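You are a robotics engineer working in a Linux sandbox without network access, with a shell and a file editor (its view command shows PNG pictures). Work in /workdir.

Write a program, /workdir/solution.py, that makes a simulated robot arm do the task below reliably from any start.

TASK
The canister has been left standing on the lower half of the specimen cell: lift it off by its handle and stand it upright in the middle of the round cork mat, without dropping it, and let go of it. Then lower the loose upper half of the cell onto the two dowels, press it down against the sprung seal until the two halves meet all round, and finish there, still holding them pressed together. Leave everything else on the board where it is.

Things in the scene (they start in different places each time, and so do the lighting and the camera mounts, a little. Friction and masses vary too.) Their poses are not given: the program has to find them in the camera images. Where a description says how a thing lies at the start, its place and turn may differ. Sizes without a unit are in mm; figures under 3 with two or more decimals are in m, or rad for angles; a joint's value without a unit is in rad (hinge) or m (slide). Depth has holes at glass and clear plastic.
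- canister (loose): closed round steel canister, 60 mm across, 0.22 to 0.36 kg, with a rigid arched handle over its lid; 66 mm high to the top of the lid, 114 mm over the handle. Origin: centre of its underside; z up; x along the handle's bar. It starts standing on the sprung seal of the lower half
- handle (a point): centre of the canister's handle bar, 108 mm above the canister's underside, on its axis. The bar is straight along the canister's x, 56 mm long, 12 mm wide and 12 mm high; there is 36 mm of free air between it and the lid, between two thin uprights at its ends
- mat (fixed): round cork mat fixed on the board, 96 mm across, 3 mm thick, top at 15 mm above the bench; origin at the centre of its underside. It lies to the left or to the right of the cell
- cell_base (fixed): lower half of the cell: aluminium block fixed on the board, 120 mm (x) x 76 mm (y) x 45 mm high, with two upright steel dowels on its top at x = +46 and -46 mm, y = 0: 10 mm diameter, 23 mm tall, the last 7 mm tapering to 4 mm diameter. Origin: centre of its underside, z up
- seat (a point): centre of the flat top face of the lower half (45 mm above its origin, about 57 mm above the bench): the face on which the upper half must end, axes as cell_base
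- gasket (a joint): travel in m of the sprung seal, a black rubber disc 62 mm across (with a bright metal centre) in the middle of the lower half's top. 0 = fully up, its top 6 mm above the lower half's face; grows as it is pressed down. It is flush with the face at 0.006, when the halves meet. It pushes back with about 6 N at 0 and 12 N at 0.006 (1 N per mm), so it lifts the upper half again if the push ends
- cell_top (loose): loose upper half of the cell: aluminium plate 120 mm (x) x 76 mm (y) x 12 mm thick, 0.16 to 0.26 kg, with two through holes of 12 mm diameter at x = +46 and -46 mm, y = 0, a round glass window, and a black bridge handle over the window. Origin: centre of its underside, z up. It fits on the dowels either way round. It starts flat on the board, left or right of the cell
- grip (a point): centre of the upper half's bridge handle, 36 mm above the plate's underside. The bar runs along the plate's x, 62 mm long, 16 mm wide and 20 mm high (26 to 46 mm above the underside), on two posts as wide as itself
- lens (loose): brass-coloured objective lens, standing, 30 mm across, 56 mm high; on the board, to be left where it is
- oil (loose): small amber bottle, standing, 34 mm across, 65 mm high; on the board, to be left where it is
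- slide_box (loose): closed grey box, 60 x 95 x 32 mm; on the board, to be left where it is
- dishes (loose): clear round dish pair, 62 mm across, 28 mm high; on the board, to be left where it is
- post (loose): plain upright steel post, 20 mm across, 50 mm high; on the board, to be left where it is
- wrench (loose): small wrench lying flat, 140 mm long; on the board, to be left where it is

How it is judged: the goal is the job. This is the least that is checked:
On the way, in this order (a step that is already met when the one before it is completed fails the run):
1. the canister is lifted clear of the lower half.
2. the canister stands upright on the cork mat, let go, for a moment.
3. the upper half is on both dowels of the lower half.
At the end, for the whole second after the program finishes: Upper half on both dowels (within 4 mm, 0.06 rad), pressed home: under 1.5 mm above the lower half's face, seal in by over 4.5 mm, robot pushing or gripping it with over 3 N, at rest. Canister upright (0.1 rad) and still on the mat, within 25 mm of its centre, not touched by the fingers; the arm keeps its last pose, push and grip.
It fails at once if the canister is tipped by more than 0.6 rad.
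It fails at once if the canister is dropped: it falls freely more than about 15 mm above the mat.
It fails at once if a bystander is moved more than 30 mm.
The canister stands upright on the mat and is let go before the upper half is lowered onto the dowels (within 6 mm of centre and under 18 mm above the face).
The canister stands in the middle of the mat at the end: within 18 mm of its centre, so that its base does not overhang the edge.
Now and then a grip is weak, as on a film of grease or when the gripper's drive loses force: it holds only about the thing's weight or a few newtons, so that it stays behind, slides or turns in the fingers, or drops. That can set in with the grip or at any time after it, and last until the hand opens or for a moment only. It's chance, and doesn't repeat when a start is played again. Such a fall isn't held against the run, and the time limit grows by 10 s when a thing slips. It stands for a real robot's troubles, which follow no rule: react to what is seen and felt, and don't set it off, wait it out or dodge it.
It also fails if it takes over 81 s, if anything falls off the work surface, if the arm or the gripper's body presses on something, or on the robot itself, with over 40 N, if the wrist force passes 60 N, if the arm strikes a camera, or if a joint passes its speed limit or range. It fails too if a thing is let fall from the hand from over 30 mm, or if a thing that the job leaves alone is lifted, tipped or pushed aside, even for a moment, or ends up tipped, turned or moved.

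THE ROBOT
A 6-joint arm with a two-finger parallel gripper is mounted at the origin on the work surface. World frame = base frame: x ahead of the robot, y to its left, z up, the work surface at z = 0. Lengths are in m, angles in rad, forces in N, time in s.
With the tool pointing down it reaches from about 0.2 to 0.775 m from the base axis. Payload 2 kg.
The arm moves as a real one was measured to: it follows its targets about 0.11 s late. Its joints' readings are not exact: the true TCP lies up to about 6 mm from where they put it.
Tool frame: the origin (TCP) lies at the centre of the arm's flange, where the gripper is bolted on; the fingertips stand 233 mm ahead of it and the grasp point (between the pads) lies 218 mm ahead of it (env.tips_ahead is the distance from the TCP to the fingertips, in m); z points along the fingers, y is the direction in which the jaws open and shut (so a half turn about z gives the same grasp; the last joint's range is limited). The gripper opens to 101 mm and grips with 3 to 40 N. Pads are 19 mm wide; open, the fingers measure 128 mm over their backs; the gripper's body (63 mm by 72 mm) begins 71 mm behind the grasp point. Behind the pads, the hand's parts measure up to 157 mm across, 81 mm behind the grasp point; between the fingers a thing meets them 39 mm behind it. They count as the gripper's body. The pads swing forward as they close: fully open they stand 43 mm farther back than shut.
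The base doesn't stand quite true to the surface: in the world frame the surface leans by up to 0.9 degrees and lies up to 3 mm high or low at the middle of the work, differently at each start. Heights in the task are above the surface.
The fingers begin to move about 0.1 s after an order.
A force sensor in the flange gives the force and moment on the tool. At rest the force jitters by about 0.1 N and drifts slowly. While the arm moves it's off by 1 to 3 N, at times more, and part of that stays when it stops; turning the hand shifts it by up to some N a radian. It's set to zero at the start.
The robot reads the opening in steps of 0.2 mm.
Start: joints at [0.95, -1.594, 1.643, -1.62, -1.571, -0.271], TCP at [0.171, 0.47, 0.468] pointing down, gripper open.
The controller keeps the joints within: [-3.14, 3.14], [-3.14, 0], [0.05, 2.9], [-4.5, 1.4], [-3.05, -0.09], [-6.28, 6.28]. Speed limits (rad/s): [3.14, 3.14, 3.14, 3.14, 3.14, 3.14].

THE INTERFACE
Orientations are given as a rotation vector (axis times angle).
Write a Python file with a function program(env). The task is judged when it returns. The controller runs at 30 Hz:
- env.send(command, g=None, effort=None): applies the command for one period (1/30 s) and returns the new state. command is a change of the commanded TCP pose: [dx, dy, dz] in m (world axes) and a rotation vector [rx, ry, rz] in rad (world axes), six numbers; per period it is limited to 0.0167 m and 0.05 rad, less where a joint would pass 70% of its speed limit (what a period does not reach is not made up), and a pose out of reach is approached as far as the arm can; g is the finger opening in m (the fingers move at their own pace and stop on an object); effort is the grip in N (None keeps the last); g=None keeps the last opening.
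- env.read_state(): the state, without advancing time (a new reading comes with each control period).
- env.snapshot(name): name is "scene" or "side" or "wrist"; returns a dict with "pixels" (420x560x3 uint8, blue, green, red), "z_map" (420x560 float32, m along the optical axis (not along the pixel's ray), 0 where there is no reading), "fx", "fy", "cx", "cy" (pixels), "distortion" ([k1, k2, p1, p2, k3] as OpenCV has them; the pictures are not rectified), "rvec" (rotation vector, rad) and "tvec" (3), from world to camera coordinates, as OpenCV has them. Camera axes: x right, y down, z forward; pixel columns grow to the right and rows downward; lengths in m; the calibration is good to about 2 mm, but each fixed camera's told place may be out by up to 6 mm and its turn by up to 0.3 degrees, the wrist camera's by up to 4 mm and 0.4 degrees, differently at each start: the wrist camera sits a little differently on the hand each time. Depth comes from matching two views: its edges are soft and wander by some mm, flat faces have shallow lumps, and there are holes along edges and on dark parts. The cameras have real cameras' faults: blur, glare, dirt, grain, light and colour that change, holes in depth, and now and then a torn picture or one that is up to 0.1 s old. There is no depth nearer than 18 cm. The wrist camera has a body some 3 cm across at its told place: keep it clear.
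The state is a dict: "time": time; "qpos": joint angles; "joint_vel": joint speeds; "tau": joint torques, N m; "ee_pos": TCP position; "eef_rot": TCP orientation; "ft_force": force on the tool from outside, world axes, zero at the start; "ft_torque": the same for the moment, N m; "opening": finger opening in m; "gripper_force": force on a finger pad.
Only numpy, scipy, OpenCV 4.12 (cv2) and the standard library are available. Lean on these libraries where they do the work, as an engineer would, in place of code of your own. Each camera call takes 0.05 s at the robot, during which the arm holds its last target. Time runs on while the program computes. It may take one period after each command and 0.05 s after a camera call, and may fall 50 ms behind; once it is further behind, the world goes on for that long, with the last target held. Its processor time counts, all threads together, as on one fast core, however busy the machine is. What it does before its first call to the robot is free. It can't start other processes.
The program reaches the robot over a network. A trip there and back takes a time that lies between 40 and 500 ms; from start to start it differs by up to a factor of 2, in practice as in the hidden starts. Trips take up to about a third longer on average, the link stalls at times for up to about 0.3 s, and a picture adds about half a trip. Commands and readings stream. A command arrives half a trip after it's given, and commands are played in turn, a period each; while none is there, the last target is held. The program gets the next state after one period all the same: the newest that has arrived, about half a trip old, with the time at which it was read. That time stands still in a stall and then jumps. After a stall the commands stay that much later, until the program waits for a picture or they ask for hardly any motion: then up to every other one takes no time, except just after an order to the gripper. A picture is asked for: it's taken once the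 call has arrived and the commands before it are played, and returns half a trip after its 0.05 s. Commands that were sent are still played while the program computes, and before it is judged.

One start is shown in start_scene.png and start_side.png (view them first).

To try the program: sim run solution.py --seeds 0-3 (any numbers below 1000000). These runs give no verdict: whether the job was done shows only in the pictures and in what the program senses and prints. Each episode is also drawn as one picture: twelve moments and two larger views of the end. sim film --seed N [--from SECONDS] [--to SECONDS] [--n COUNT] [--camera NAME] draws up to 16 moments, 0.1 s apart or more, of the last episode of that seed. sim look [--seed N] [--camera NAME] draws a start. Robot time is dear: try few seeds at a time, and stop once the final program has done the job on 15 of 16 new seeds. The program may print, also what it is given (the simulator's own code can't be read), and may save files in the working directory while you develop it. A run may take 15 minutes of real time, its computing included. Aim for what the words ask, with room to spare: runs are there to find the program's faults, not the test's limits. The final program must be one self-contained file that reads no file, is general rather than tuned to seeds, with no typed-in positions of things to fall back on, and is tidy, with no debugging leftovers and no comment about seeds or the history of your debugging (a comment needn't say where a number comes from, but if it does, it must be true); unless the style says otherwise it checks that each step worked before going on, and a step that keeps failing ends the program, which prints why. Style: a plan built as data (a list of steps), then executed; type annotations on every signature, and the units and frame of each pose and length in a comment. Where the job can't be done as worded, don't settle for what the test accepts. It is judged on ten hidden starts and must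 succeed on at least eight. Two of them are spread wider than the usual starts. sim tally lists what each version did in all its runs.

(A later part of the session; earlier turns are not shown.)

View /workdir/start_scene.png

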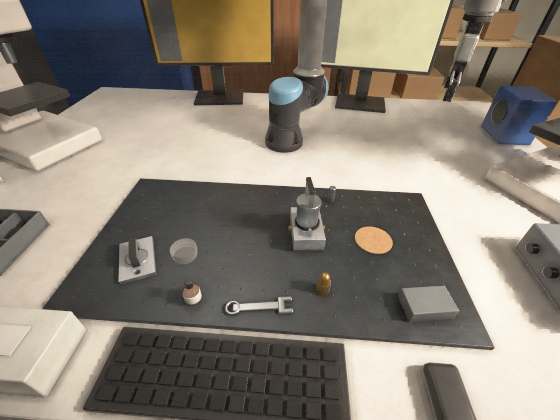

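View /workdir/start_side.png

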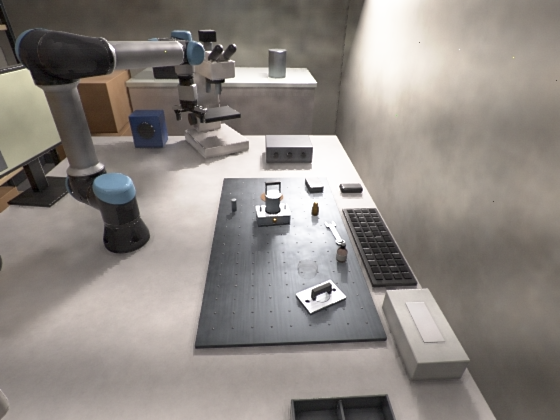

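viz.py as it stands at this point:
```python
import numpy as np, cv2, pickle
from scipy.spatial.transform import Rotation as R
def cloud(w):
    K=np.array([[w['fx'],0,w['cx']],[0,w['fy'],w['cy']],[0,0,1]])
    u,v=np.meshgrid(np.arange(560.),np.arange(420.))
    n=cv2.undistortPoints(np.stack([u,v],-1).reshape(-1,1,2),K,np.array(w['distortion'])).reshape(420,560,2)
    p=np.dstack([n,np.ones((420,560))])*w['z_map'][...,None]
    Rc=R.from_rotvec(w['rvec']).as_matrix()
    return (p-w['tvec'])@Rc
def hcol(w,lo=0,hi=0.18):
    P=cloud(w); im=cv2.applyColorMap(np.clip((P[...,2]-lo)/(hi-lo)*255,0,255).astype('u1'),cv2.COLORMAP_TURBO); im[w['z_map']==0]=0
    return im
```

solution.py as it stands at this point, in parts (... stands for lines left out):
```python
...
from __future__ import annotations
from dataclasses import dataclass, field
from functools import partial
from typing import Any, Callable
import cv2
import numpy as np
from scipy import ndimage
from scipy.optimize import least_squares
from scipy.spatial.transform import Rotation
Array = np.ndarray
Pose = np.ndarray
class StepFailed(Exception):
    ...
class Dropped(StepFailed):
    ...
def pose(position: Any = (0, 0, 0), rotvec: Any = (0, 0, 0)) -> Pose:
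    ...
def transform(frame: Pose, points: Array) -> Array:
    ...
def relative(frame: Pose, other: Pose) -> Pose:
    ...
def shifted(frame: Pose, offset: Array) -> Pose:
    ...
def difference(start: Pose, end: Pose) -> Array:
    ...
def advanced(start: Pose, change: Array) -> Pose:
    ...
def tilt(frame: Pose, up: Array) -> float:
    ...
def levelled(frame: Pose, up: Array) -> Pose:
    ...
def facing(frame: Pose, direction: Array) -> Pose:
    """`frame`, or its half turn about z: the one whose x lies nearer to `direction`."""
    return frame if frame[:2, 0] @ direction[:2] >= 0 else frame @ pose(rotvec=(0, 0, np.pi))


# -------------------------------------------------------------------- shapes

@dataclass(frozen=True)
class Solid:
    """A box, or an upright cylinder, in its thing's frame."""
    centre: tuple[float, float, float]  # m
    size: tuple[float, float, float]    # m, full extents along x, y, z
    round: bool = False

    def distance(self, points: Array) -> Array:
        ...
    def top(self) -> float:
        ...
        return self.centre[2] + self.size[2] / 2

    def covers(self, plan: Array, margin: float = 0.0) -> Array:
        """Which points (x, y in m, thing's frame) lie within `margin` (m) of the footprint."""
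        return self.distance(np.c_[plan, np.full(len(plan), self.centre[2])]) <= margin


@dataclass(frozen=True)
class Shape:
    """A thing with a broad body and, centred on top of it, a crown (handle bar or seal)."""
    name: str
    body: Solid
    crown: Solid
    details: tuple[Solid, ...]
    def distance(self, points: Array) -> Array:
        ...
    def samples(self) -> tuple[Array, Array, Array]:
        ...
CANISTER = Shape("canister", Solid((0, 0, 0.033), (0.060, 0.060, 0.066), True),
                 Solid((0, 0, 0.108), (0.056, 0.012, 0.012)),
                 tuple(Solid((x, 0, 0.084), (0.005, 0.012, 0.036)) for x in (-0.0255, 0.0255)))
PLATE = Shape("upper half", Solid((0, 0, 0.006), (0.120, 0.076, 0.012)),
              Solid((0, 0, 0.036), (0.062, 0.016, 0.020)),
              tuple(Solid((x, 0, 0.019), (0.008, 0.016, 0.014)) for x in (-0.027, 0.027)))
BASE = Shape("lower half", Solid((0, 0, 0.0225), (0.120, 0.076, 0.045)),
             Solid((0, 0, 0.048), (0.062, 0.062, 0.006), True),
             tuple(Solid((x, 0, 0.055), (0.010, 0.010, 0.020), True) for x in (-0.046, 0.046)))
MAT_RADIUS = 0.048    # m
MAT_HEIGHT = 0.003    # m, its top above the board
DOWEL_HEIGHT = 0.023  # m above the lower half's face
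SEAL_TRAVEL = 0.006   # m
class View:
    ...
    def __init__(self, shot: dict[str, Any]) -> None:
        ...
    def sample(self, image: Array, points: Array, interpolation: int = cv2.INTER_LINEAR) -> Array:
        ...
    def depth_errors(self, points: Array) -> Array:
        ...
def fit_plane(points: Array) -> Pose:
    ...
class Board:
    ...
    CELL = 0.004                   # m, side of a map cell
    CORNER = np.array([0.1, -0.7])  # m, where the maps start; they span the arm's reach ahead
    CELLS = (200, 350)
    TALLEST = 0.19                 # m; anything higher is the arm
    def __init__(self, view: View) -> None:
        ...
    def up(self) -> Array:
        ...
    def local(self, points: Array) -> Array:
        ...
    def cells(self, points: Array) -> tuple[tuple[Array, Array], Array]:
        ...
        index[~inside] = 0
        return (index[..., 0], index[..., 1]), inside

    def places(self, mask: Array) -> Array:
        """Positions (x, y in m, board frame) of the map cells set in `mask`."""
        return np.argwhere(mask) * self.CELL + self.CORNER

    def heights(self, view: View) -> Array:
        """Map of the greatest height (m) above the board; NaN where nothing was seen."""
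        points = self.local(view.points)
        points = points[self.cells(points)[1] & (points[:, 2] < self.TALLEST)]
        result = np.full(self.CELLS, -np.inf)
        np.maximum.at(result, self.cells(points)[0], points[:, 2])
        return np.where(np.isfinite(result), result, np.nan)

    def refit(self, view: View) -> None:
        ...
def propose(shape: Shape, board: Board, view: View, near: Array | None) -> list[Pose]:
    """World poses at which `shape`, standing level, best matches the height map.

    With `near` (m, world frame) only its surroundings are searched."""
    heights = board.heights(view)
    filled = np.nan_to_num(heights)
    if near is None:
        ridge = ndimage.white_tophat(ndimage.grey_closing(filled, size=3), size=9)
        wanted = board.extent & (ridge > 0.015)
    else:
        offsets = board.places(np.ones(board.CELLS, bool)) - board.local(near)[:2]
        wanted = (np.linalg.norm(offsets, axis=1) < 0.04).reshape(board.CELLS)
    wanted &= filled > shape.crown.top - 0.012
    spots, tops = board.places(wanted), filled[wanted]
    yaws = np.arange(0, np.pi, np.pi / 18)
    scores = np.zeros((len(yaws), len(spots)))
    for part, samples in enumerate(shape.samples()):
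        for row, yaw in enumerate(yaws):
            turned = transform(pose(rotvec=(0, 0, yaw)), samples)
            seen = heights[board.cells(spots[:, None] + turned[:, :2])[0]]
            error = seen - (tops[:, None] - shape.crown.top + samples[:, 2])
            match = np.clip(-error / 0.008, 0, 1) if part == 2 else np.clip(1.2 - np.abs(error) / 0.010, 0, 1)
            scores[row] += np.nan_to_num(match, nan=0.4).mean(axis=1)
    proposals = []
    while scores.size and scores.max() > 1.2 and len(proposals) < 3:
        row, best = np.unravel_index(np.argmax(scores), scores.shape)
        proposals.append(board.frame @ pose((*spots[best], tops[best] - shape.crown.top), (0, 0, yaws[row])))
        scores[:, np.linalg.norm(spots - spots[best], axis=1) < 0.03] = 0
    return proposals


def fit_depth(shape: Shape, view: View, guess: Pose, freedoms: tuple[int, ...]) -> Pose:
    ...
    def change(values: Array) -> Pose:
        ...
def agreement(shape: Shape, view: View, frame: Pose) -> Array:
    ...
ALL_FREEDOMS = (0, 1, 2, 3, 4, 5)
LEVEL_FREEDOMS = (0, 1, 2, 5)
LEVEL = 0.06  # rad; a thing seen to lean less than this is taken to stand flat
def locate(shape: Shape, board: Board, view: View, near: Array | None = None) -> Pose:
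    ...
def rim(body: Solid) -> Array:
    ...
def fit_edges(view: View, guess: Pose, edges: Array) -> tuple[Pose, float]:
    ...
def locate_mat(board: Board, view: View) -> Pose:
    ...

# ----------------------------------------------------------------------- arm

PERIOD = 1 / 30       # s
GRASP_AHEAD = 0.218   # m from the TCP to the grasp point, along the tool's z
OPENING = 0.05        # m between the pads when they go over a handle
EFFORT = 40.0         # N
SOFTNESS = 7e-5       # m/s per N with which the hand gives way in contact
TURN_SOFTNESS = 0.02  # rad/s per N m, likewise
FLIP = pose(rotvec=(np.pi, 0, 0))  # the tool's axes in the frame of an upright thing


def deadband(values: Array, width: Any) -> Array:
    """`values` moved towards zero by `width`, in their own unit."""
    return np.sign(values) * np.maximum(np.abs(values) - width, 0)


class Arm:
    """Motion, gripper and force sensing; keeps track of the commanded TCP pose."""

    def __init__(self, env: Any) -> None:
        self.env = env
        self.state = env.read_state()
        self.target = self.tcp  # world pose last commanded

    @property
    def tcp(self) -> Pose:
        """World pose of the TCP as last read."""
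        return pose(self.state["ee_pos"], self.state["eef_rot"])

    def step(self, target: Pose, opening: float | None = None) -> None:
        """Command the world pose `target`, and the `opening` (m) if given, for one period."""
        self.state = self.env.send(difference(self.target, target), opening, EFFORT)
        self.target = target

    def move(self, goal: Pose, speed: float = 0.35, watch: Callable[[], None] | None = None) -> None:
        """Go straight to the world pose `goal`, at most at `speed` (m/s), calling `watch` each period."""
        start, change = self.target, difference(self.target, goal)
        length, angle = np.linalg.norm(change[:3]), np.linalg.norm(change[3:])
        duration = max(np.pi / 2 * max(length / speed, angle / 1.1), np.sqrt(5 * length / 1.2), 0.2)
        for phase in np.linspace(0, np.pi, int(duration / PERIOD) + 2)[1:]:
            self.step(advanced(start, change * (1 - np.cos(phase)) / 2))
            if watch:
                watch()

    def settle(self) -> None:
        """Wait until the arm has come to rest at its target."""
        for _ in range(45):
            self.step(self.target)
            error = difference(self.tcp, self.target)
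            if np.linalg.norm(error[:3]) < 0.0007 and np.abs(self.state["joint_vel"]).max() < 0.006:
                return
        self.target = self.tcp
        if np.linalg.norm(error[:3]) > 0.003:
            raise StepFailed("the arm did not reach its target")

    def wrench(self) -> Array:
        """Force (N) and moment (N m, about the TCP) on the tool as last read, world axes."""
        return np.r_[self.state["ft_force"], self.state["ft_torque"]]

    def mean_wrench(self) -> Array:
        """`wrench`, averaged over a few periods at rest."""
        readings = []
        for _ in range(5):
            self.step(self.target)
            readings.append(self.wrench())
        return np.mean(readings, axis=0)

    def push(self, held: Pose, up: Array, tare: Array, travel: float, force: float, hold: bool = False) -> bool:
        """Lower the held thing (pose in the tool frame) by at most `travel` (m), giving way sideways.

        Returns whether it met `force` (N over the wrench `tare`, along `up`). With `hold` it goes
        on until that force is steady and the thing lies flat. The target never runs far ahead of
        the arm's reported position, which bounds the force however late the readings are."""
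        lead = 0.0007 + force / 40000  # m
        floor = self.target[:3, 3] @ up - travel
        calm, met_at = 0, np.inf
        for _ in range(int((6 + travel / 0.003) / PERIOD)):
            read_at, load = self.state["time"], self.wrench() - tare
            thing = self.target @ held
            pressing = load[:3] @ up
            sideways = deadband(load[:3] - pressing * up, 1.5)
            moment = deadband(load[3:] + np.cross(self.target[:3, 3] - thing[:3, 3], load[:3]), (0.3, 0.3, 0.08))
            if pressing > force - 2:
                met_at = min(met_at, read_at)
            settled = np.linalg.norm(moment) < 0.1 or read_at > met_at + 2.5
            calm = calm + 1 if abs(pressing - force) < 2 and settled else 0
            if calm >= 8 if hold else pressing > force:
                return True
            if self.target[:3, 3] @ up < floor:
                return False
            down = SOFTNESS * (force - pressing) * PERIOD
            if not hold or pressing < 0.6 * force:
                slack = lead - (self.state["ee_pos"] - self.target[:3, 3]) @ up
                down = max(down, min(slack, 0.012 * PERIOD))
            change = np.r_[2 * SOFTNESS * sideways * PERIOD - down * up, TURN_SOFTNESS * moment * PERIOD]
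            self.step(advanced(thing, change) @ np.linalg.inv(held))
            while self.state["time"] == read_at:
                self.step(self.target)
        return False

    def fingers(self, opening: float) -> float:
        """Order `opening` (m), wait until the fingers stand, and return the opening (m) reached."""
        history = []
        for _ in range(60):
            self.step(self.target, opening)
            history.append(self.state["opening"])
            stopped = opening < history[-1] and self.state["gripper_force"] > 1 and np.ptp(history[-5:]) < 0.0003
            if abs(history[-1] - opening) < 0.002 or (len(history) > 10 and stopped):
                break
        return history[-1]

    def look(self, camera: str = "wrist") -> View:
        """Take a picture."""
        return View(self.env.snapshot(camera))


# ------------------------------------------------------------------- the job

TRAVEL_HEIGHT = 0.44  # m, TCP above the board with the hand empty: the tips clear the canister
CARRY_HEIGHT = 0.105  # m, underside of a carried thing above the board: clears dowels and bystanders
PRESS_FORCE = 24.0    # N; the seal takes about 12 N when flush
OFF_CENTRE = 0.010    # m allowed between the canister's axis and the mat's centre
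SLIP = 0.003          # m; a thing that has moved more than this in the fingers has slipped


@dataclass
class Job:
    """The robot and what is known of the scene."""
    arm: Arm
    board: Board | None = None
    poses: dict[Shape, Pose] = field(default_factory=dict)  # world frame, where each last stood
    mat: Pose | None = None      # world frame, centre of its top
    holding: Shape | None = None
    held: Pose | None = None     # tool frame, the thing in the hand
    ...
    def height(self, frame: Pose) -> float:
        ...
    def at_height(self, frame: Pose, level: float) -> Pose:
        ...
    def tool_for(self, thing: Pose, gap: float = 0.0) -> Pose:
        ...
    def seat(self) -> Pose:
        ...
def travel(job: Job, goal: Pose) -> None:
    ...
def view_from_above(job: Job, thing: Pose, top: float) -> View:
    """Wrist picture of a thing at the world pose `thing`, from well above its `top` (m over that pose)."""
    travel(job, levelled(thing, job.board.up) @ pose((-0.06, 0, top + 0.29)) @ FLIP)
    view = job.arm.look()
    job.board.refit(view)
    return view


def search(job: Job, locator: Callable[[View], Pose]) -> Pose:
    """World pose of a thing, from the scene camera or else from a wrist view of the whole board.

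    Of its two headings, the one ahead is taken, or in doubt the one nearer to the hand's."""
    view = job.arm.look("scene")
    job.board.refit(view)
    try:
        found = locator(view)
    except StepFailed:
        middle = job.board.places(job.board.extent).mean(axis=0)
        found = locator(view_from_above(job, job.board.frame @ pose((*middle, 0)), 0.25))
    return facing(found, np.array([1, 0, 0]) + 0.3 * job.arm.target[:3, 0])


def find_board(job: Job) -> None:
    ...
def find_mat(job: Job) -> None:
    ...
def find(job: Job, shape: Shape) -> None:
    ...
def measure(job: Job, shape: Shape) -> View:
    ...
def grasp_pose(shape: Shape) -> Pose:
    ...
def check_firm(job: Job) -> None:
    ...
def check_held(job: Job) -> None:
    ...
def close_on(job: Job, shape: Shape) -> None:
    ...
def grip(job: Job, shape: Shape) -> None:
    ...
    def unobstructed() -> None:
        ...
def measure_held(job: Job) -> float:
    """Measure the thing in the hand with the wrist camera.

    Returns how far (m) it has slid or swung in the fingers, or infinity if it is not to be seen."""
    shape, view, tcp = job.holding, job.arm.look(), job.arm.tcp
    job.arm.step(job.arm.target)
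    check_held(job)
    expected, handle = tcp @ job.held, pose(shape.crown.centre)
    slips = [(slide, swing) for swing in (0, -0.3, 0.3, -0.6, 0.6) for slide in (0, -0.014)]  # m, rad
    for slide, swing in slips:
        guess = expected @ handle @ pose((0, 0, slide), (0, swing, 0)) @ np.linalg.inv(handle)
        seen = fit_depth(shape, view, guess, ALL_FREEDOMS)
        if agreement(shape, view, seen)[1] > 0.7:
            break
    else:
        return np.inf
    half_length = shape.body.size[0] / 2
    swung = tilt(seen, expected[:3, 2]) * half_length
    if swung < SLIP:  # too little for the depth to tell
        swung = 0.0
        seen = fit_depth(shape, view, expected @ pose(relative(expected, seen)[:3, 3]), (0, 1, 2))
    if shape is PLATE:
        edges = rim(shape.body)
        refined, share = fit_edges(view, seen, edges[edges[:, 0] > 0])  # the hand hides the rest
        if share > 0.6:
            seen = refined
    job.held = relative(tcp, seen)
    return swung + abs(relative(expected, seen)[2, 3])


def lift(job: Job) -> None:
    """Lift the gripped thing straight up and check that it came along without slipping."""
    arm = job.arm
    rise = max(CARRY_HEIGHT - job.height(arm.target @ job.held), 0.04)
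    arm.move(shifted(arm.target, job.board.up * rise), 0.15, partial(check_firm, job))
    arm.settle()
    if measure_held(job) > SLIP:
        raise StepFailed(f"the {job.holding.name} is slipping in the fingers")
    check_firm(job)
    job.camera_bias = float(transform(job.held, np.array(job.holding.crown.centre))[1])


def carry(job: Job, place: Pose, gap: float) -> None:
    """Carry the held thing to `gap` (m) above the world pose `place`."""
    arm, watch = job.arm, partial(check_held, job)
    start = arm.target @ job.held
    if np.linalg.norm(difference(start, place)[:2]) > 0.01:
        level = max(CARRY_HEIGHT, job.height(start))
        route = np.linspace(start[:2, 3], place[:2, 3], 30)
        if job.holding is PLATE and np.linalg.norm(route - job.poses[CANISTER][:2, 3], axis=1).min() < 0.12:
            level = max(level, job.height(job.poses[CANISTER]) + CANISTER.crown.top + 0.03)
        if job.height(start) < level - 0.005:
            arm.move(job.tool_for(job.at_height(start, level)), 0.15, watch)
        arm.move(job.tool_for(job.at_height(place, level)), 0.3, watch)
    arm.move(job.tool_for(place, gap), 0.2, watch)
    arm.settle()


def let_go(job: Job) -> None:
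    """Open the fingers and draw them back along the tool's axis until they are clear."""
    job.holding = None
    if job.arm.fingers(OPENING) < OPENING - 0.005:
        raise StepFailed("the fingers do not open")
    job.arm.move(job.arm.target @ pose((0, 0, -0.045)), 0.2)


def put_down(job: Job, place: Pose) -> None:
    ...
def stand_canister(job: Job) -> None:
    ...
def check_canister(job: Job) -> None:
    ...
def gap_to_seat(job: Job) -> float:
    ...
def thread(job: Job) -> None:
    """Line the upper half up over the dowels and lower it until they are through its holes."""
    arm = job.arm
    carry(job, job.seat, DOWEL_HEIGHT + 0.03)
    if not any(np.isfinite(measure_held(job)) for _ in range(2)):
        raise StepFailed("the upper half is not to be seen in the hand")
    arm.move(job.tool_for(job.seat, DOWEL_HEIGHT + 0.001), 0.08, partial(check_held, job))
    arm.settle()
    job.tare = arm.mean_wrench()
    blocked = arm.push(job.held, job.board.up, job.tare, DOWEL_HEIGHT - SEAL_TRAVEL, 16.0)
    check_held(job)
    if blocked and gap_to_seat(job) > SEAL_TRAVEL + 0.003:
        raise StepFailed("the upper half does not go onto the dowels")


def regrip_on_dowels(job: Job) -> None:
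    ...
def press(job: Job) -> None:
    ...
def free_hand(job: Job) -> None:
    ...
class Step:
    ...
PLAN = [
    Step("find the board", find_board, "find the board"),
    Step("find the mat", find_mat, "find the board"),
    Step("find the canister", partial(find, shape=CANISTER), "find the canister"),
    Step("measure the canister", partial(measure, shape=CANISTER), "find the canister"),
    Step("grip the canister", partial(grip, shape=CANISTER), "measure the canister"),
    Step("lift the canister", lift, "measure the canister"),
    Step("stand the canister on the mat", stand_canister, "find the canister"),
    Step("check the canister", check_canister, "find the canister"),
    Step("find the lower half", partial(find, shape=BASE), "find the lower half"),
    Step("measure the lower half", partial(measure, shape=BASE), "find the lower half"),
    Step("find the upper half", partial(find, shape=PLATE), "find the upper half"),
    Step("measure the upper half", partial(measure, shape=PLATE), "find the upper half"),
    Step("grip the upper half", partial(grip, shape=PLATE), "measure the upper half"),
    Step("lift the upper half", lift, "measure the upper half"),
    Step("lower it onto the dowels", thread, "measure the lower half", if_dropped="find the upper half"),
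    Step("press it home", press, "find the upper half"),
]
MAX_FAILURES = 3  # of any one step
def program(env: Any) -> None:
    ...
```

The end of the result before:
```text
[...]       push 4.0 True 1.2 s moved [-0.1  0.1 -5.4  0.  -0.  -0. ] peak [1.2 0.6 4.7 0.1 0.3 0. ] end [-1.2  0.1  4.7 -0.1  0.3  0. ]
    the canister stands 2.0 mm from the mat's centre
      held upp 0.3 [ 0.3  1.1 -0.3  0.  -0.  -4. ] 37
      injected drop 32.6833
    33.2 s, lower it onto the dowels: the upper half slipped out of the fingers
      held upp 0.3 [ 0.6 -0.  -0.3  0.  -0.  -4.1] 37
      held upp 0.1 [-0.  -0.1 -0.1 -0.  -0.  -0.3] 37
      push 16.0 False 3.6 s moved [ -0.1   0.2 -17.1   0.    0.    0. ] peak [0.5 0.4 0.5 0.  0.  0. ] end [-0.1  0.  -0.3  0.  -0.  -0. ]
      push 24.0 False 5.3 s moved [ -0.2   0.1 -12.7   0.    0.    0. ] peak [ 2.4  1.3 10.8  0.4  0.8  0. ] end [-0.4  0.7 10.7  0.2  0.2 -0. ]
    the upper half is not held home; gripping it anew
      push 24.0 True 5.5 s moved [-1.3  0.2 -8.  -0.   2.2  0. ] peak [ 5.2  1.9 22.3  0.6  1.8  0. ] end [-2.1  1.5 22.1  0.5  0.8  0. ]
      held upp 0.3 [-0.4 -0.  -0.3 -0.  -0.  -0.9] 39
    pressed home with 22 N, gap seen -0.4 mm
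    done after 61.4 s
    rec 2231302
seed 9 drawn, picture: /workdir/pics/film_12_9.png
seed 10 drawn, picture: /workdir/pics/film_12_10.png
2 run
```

```bash
cd /workdir; sim film --seed 7 --from 11.6 --to 12.8 --n 12 --camera scene;  python3 -c "
from viz import *
np.set_printoptions(precision=2,suppress=True,linewidth=200)
ims=[]
for f in ('2224623','2224583'):
  sh,l=pickle.load(open('data/r%s.pkl'%f,'rb'))
  ims.append(np.hstack([sh[-2][2]['pixels'],sh[-1][2]['pixels'],hcol(sh[-1][2])]))
cv2.imwrite('m.png',np.vstack(ims))
sh,l=pickle.load(open('data/r2231350.pkl','rb'))
for c,g,s in l[::3]:
    if 43<s['time']<54: print(round(s['time'],2),g,s['ee_pos']*1000,s['ft_force'],round(s['opening']*1000,1),round(s['gripper_force'],1))
"
```

View /workdir/m.png

```text
picture: /workdir/pics/part_0_7.png
43.09 None [591.   -66.77 326.09] [-1.77 -2.33 -2.37] 14.9 34.9
43.17 None [591.   -66.78 325.59] [-1.93 -2.25 -2.31] 14.9 34.9
43.29 None [590.99 -66.78 324.84] [-1.94 -1.94 -2.44] 14.9 34.9
43.38 None [590.99 -66.78 324.31] [-1.98 -1.88 -2.31] 14.9 34.9
43.49 None [590.98 -66.8  323.59] [-2.22 -2.26 -2.56] 14.9 34.9
43.59 None [590.97 -66.78 323.04] [-2.19 -2.25 -2.72] 14.9 34.9
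43.69 None [590.98 -66.8  322.35] [-1.89 -2.28 -2.54] 14.9 34.9
43.78 None [590.97 -66.8  321.81] [-1.95 -2.22 -2.24] 14.9 34.9
43.88 None [590.97 -66.81 321.17] [-2.32 -1.89 -2.26] 14.9 34.9
43.99 None [590.96 -66.81 320.5 ] [-1.95 -2.55 -2.75] 14.9 34.9
44.08 None [590.97 -66.82 320.  ] [-1.63 -2.28 -0.18] 16.3 0.0
44.18 None [590.97 -66.8  319.46] [-3.82 -1.86  3.03] 15.9 3.9
44.29 None [590.94 -66.8  318.94] [-4.13 -1.21  3.39] 15.9 4.0
44.38 None [590.93 -66.78 318.49] [-4.25 -1.58  4.16] 15.9 4.1
44.49 None [590.92 -66.79 317.97] [-4.49 -1.41  4.84] 15.9 4.1
44.59 None [590.91 -66.79 317.53] [-4.47 -1.33  5.4 ] 15.9 4.2
44.68 None [590.89 -66.8  317.13] [-4.41 -1.1   5.49] 15.9 4.2
44.77 None [590.89 -66.78 316.73] [-4.66 -1.16  6.  ] 15.9 4.2
44.89 None [590.88 -66.78 316.27] [-4.47 -1.07  6.78] 15.9 4.2
44.99 None [590.87 -66.79 315.9 ] [-4.69 -1.02  7.11] 15.9 4.1
45.09 None [590.9  -66.78 315.52] [-4.27 -0.87  7.22] 15.9 4.1
45.18 None [590.91 -66.77 315.19] [-3.97 -1.17  7.19] 15.9 4.1
45.28 None [590.92 -66.77 314.88] [-3.79 -0.9   7.66] 15.9 4.1
45.39 None [590.93 -66.76 314.51] [-3.21 -0.63  7.41] 15.9 4.1
45.48 None [590.94 -66.75 314.21] [-3.01 -0.74  7.64] 15.9 4.1
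45.59 None [590.94 -66.75 313.88] [-2.89 -0.76  7.59] 15.9 4.1
45.68 None [590.95 -66.75 313.59] [-2.86 -0.75  7.64] 15.9 4.1
45.77 None [590.94 -66.74 313.31] [-2.56 -0.87  7.59] 15.9 4.1
45.88 None [590.95 -66.74 312.97] [-2.57 -0.81  7.77] 15.9 4.1
45.99 None [590.95 -66.74 312.65] [-2.66 -0.86  7.66] 15.9 4.1
46.09 None [590.95 -66.73 312.34] [-2.63 -0.84  7.51] 15.9 4.1
46.19 None [590.95 -66.73 312.06] [-2.67 -0.59  7.5 ] 15.9 4.1
46.29 None [590.96 -66.73 311.76] [-2.54 -0.25  7.59] 15.9 4.1
46.39 None [590.95 -66.73 311.46] [-2.49 -0.56  7.41] 15.9 4.1
46.49 None [590.96 -66.73 311.16] [-2.59 -0.4   7.7 ] 15.9 4.1
46.58 None [590.96 -66.72 310.91] [-2.4  -0.33  7.68] 15.9 4.1
46.68 None [590.96 -66.71 310.6 ] [-2.79 -0.78  7.48] 15.9 4.1
46.79 None [590.95 -66.72 310.27] [-2.45 -0.7   7.42] 15.9 4.1
46.88 None [590.95 -66.7  310.02] [-2.73 -0.71  7.21] 15.9 4.1
46.99 None [590.95 -66.7  309.69] [-2.79 -0.84  7.5 ] 15.9 4.1
47.08 None [590.94 -66.72 309.41] [-2.44 -0.6   7.41] 15.9 4.1
47.18 None [590.94 -66.71 309.1 ] [-2.09 -0.63  7.51] 15.9 4.1
47.29 None [590.95 -66.7  308.82] [-2.44 -0.56  7.69] 15.9 4.1
47.39 None [590.94 -66.7  308.54] [-2.45 -0.7   7.58] 15.9 4.1
47.49 None [590.94 -66.7  308.25] [-2.12 -0.75  7.65] 15.9 4.1
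47.58 0.03 [590.95 -66.7  307.94] [-2.24 -0.93  7.79] 15.9 4.1
47.69 0.03 [590.94 -66.7  307.65] [-2.47 -0.7   8.02] 14.9 44.1
47.79 0.03 [590.93 -66.8  307.46] [-1.94 -2.9   5.32] 21.9 2.6
47.89 None [590.92 -66.86 307.27] [-1.59 -2.99  3.8 ] 29.9 1.8
47.99 None [590.92 -66.87 307.29] [-1.35 -2.88  3.62] 29.9 1.8
48.09 None [590.86 -66.84 308.29] [-2.36 -1.66 -0.09] 30.1 0.0
48.19 None [590.88 -66.89 311.75] [-1.96 -2.48 -0.42] 30.1 0.0
48.28 None [590.93 -66.92 315.49] [-2.24 -2.11 -0.1 ] 30.1 0.0
48.38 None [590.94 -66.95 317.61] [-2.24 -2.08 -0.36] 30.1 0.0
48.48 None [590.94 -66.95 317.95] [-2.15 -2.21 -0.47] 30.1 0.0
48.58 0.0 [590.93 -66.95 317.95] [-2.32 -2.16 -0.3 ] 30.1 0.0
48.69 0.0 [590.93 -66.96 317.98] [-2.15 -2.18 -0.6 ] 27.0 0.0
48.79 0.0 [590.93 -66.92 317.98] [-3.19 -0.82  2.14] 15.1 26.4
48.88 0.0 [590.92 -66.9  318.13] [-3.74 -1.24  2.82] 14.9 36.7
48.98 None [590.91 -66.87 318.16] [-3.73 -1.09  2.76] 14.9 36.8
49.09 None [590.91 -66.89 317.95] [-3.87 -1.14  3.52] 14.9 36.8
49.19 None [590.9  -66.89 317.27] [-3.81 -1.    3.69] 14.9 36.8
49.29 None [590.9  -66.87 316.87] [-3.81 -0.88  4.04] 14.9 37.0
49.39 None [590.91 -66.88 316.38] [-3.64 -0.82  4.43] 14.9 37.3
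49.49 None [590.93 -66.87 315.96] [-3.21 -0.47  4.31] 14.9 37.8
49.59 None [590.93 -66.85 315.53] [-2.97 -0.63  4.9 ] 14.9 38.3
49.69 None [590.94 -66.86 315.1 ] [-2.9  -0.73  5.04] 14.9 38.9
49.78 None [590.94 -66.87 314.7 ] [-2.85 -0.72  4.76] 14.9 39.5
49.89 None [590.95 -66.85 314.28] [-2.71 -0.42  5.21] 14.9 40.1
49.99 None [590.95 -66.84 313.87] [-2.95 -0.77  5.32] 14.9 40.7
50.08 None [590.95 -66.84 313.48] [-2.9  -0.85  5.19] 14.9 41.2
50.19 None [590.95 -66.84 313.06] [-2.85 -0.78  5.46] 14.9 41.8
50.29 None [590.95 -66.84 312.68] [-2.79 -0.7   5.64] 14.9 42.4
50.38 None [590.95 -66.84 312.31] [-2.6  -0.61  5.73] 14.9 42.9
50.49 None [590.94 -66.83 311.89] [-2.59 -0.73  6.05] 14.9 43.6
50.59 None [590.94 -66.84 311.53] [-2.72 -0.54  5.76] 14.9 44.1
50.69 None [590.94 -66.83 311.13] [-2.55 -0.57  4.84] 14.9 44.5
50.79 None [590.93 -66.85 310.67] [-2.48 -0.53  4.6 ] 14.9 44.3
50.89 None [590.94 -66.84 310.24] [-2.66 -0.66  4.82] 14.9 44.3
50.98 None [590.93 -66.84 309.84] [-2.34 -0.83  4.49] 14.9 44.3
51.08 None [590.92 -66.83 309.41] [-2.33 -0.86  4.87] 14.9 44.3
51.19 None [590.92 -66.84 308.97] [-2.53 -1.05  4.7 ] 14.9 44.3
51.28 None [590.91 -66.85 308.6 ] [-2.22 -1.21  4.48] 14.9 44.3
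51.39 None [590.92 -66.85 308.13] [-2.38 -0.95  4.82] 14.9 44.4
51.49 0.03 [590.91 -66.84 307.74] [-2.69 -1.    5.33] 14.9 44.6
51.59 0.03 [590.91 -66.86 307.33] [-3.01 -1.03  5.64] 14.9 44.8
51.68 0.03 [590.92 -66.94 307.24] [-2.05 -3.14  5.72] 21.0 2.8
51.78 None [590.92 -67.01 307.14] [-1.82 -2.95  3.76] 29.9 1.8
51.89 None [590.93 -67.02 307.13] [-1.78 -2.86  3.34] 29.9 1.8
51.99 None [590.88 -66.97 308.22] [-2.57 -2.32 -0.67] 30.1 0.0
52.09 None [590.89 -66.95 311.65] [-2.06 -2.36 -0.9 ] 30.1 0.0
52.19 None [590.93 -66.96 315.74] [-1.69 -2.24 -0.19] 30.1 0.0
52.29 None [590.94 -66.95 317.68] [-2.1  -2.36 -0.17] 30.1 0.0
52.39 None [590.94 -66.96 317.95] [-1.78 -2.38 -0.43] 30.1 0.0
52.48 0.0 [590.93 -66.96 317.97] [-2.05 -2.18 -0.58] 30.1 0.0
52.58 0.0 [590.93 -66.96 317.96] [-2.13 -2.14 -0.77] 27.9 0.0
52.69 0.0 [590.93 -66.94 317.98] [-3.21 -1.41  2.19] 15.1 26.4
52.78 0.0 [590.9  -66.89 318.14] [-3.51 -1.44  2.85] 14.9 36.7
52.89 None [590.91 -66.9  318.16] [-3.58 -1.35  2.67] 14.9 36.7
52.99 None [590.9  -66.9  317.94] [-3.85 -1.43  2.99] 14.9 36.8
53.09 None [590.89 -66.89 317.27] [-4.04 -1.68  3.45] 14.9 36.8
53.18 None [590.89 -66.89 316.9 ] [-4.32 -1.37  3.93] 14.9 36.9
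53.28 None [590.88 -66.9  316.36] [-4.24 -1.49  4.15] 14.9 37.0
53.39 None [590.86 -66.9  315.92] [-4.57 -1.35  4.71] 14.9 37.1
53.49 None [590.86 -66.91 315.46] [-4.63 -1.05  5.04] 14.9 37.1
53.58 None [590.84 -66.91 315.1 ] [-4.72 -1.05  5.76] 14.9 37.2
53.69 None [590.83 -66.91 314.65] [-4.66 -1.08  6.11] 14.9 37.3
53.78 None [590.81 -66.91 314.3 ] [-4.59 -1.02  6.74] 14.9 37.3
53.89 None [590.79 -66.92 313.87] [-4.97 -0.86  7.34] 14.9 37.4
53.99 None [590.77 -66.91 313.51] [-4.94 -0.78  7.43] 14.9 37.4
```

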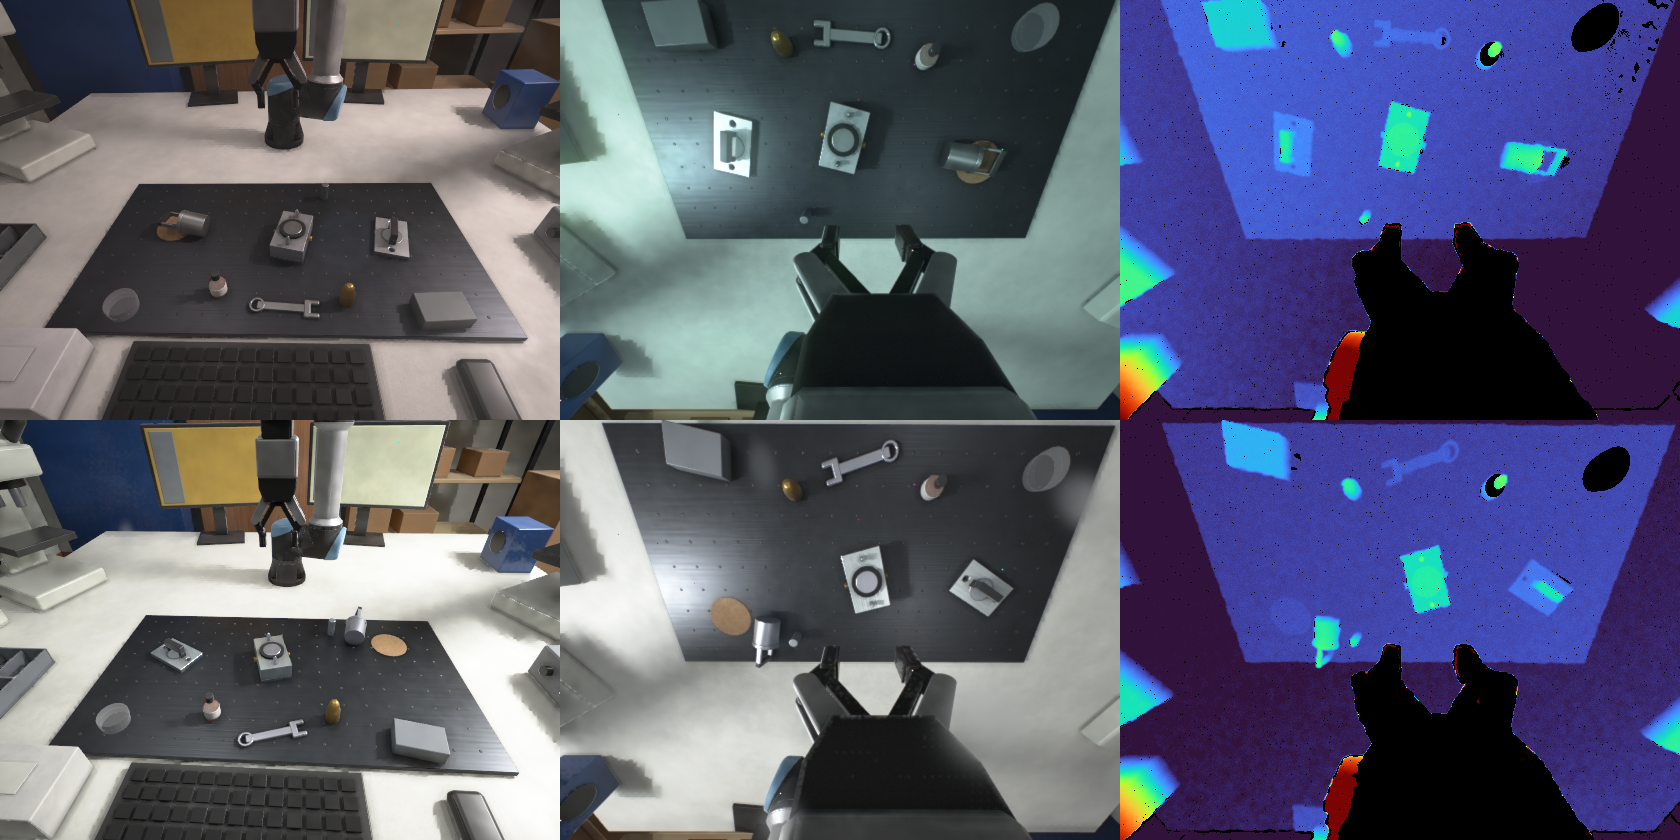

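View /workdir/pics/part_0_7.png

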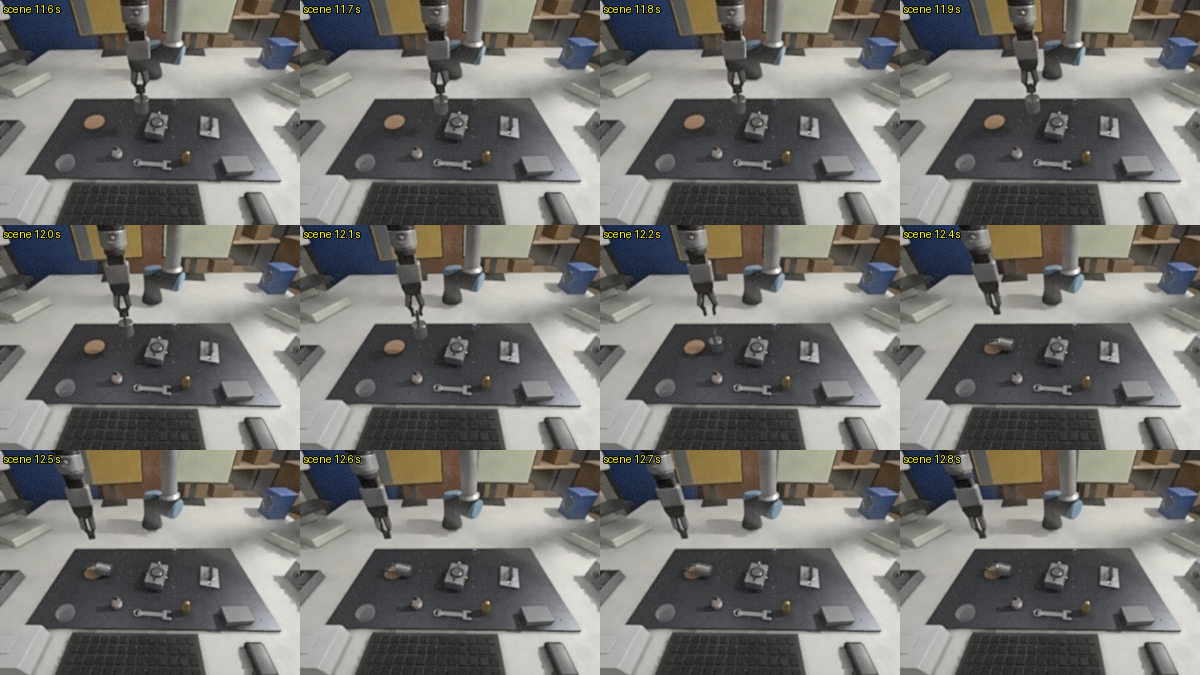

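```bash
cd /workdir; python3 - <<'E'
s=open('solution.py').read()
def rep(a,b):
    global s
    assert s.count(a)==1,(s.count(a),a)
    s=s.replace(a,b)
def between(a,b,new):
    global s
    i=s.index(a); j=s.index(b,i); s=s[:i]+new+s[j:]
between("    def move(self","    def settle(",'''    def move(self, goal: Pose, speed: float = 0.35, watch: Callable[[], None] | None = None,
             detour: Array | None = None) -> None:
        """Go to the world pose `goal`, at most at `speed` (m/s), calling `watch` each period.

        The way is straight, but for `detour`: evenly spaced offsets from it (m, world axes)."""
        start, change = self.target, difference(self.target, goal)
        detour = np.zeros((2, 3)) if detour is None else detour
        way = np.linspace(np.zeros(6), change, len(detour)) + np.c_[detour, np.zeros_like(detour)]
        legs = np.diff(way, axis=0)
        lengths, turns = np.linalg.norm(legs[:, :3], axis=1), np.linalg.norm(legs[:, 3:], axis=1)
        clock = np.r_[0, np.cumsum(np.maximum(lengths / speed, turns / TURN_SPEED) + 1e-6)]  # s at full speed
        duration = max(np.pi / 2 * clock[-1], np.pi * np.sqrt(lengths.sum() / (2 * ACCELERATION)), 0.2)
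        for phase in np.linspace(0, np.pi, int(duration / PERIOD) + 2)[1:]:
            moment = clock[-1] * (1 - np.cos(phase)) / 2
            self.step(advanced(start, np.array([np.interp(moment, clock, axis) for axis in way.T])))
            if watch:
                watch()

''')
rep("SOFTNESS = 7e-5 ","TURN_SPEED = 1.1      # rad/s\nACCELERATION = 1.2    # m/s^2\nSOFTNESS = 7e-5 ")
between("def carry(","def let_go(",'''def carry_heights(job: Job, route: Array) -> Array:
    """Heights (m above the board) for the held thing's underside along `route` (m, world frame).

    The thing goes as low as is safe, so that it has little way to fall."""
    board, body = job.board, job.holding.body
    unseen = ndimage.binary_opening(np.isnan(job.terrain), iterations=1)
    terrain = np.where(unseen, TALLEST_OBSTACLE, np.minimum(np.nan_to_num(job.terrain), TALLEST_OBSTACLE))
    if job.holding is not CANISTER:
        canister = job.poses[CANISTER]
        terrain[board.within(canister[:3, 3], 0.035)] = job.height(canister) + CANISTER.crown.top
    reach = (body.size[0] if body.round else np.hypot(*body.size[:2])) / 2 + 0.02
    needed = np.array([max(terrain[board.within(point, reach)].max(), 0.008) + 0.025 for point in route])
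    needed[0] = max(needed[0], board.local(route[0])[2])
    along = np.linalg.norm(route - route[0], axis=1)
    ramped = np.max(needed - 1.5 * np.abs(along[:, None] - along), axis=1)
    return ndimage.gaussian_filter1d(ramped, 1, mode="nearest")


def carry(job: Job, place: Pose, gap: float) -> None:
    """Carry the held thing to `gap` (m) above the world pose `place`."""
    arm, watch = job.arm, partial(check_held, job)
    start = arm.target @ job.held
    distance = np.linalg.norm(difference(start, place)[:2])
    if distance > 0.01:
        route = np.linspace(start[:3, 3], job.at_height(place, job.height(start))[:3, 3], int(distance / 0.006) + 2)
        heights = carry_heights(job, route)
        if heights[0] > job.height(start) + 0.003:
            arm.move(job.tool_for(job.at_height(start, heights[0])), 0.15, watch)
        heights[0] = job.height(arm.target @ job.held)
        heights[-1] = max(heights[-1], job.height(place) + gap)
        heights = np.maximum(heights, min(heights[0], heights[-1]))
        detour = np.outer(heights - np.linspace(heights[0], heights[-1], len(heights)), job.board.up)
        arm.move(job.tool_for(job.at_height(place, heights[-1])), CARRY_SPEED, watch, detour)
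    arm.move(job.tool_for(place, gap), 0.15, watch)
    arm.settle()


''')
rep('''    def heights(self''','''    def within(self, point: Array, radius: float) -> Array:
        """Mask of the map cells within `radius` (m) of a point (m, world frame), seen from above."""
        row, column = (self.local(point)[:2] - self.CORNER) / self.CELL
        rows, columns = np.ogrid[:self.CELLS[0], :self.CELLS[1]]
        return (rows - row) ** 2 + (columns - column) ** 2 < (radius / self.CELL) ** 2

    def heights(self''')
between("        offsets = board.places(np.ones","    wanted &=","        wanted = board.within(near, 0.04)\n")
between("TRAVEL_HEIGHT = ","@dataclass\nclass Job",'''TRAVEL_HEIGHT = 0.44      # m, TCP above the board with the hand empty: the tips clear the canister
LIFT_HEIGHT = 0.105       # m above the board, underside of a lifted thing: well clear of the dowels
TALLEST_OBSTACLE = 0.07   # m above the board; only the canister is taller
CARRY_SPEED = 0.2         # m/s
PRESS_FORCE = 24.0        # N; the seal takes about 12 N when flush
OFF_CENTRE = 0.010        # m allowed between the canister's axis and the mat's centre
SLIP = 0.003              # m; a thing that has moved more than this in the fingers has slipped


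''')
rep("CARRY_HEIGHT","LIFT_HEIGHT")
rep('''    board: Board | None = None
''','''    board: Board | None = None
    terrain: Array = field(default_factory=partial(np.full, Board.CELLS, np.nan))  # m, as Board.heights
''')
rep('''    job.board.refit(view)
    return view
''','''    job.board.refit(view)
    job.terrain = np.fmax(job.terrain, job.board.heights(view))
    return view
''')
rep("carry(job, job.seat, DOWEL_HEIGHT + 0.03)","carry(job, job.seat, DOWEL_HEIGHT + 0.025)")
rep('''    half_length = shape.body.size[0] / 2
    swung = tilt(seen, expected[:3, 2]) * half_length
''','''    swung = tilt(seen, expected[:3, 2]) * shape.body.size[0] / 2
''')
rep('''        heights[-1] = max(heights[-1], job.height(place) + gap)
''','')
open('solution.py','w').write(s)
E
cat >> harness_tail.py <<'E'
_ch=carry_heights
def carry_heights(job,route):
    h=_ch(job,route); print('  heights',(h[::3]*1000).round().astype(int)); return h
E
mk(){ (cat solution.py harness_tail.py; echo "MODE=$2"; cat inject_tail.py) > $1.py; }
mk ia "{'drop':'canister','at':0.45,'off':(0.002,0.002,0.02,0)}"
sim run ia.py --seeds 7-8;
```

```text
seed 7: ran (54.35 s, 3.2 s of it while the program computed)
  peaks (forces smoothed over 0.04 s; joint_speed as a share of its limit): {'wrist_N': 20.66, 'joint_speed': 0.41}
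  printed:
      held can 0.4 [ 0.   0.3 -0.4 -0.   0.   0. ] 36
      heights [102  95  95  95  95  85  59  36  33  33  33  33  33  33  33  33  33  33]
      injected drop 12.3333
    12.9 s, stand the canister on the mat: the canister slipped out of the fingers
      held can 0.4 [-0.9  0.2 -0.4 -0.   0.   0. ] 35
      heights [102  95  95  95  95  95  95  86]
      held can 0.1 [ 0.  -0.2 -0.1  0.  -0.  -0. ] 35
      push 4.0 True 1.0 s moved [ 0.   0.1 -4.8  0.   0.   0. ] peak [0.5 0.5 4.3 0.1 0.2 0. ] end [-0.5  0.1  4.3  0.1  0.2  0. ]
    the canister stands 2.6 mm from the mat's centre
      held upp 0.0 [ 1.2  0.5  0.  -0.  -0.   4.7] 36
      heights [102  95  95  95  95  95  95  95  95  95  95  95  95  95]
      held upp 0.1 [-0.1  0.  -0.1 -0.  -0.   1. ] 36
      push 16.0 False 3.0 s moved [ -1.2  -0.3 -17.1  -4.3   5.4  -6. ] peak [9.3 4.4 7.8 1.6 3.  0.3] end [-3.5 -2.8  0.7 -1.1  1.2 -0.2]
      push 24.0 True 4.9 s moved [-2.  -0.2 -8.7 -0.2  1.2 -2.6] peak [ 8.5  3.1 22.2  1.1  2.5  0.2] end [-2.3 -1.7 22.2 -0.3  0.7 -0.1]
      held upp 0.2 [ 0.1  0.2  0.2  0.  -0.  -2.5] 39
    pressed home with 22 N, gap seen 0.0 mm
    done after 53.0 s
    rec 2244981
seed 8: ran (18.58 s, 1.24 s of it while the program computed)
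  peaks (forces smoothed over 0.04 s; joint_speed as a share of its limit): {'wrist_N': 4.71, 'joint_speed': 0.25}
  printed:
      held can 0.3 [-1.   0.1 -0.3 -0.   0.   0. ] 36
      heights [102  95  95  95  95  86  59  36  33  33  33  33  33  33  33  33  33  33  33]
      injected drop 11.0167
    11.7 s, stand the canister on the mat: the canister slipped out of the fingers
    15.2 s, find the canister: the canister is not to be seen
    16.1 s, find the canister: the canister is not to be seen
    16.9 s, find the canister: the canister is not to be seen
    stopped, 'find the canister' keeps failing: the canister is not to be seen
    rec 2241949
seed 7 drawn, picture: /workdir/pics/film_14_7.png
seed 8 drawn, picture: /workdir/pics/film_14_8.png
2 run
```

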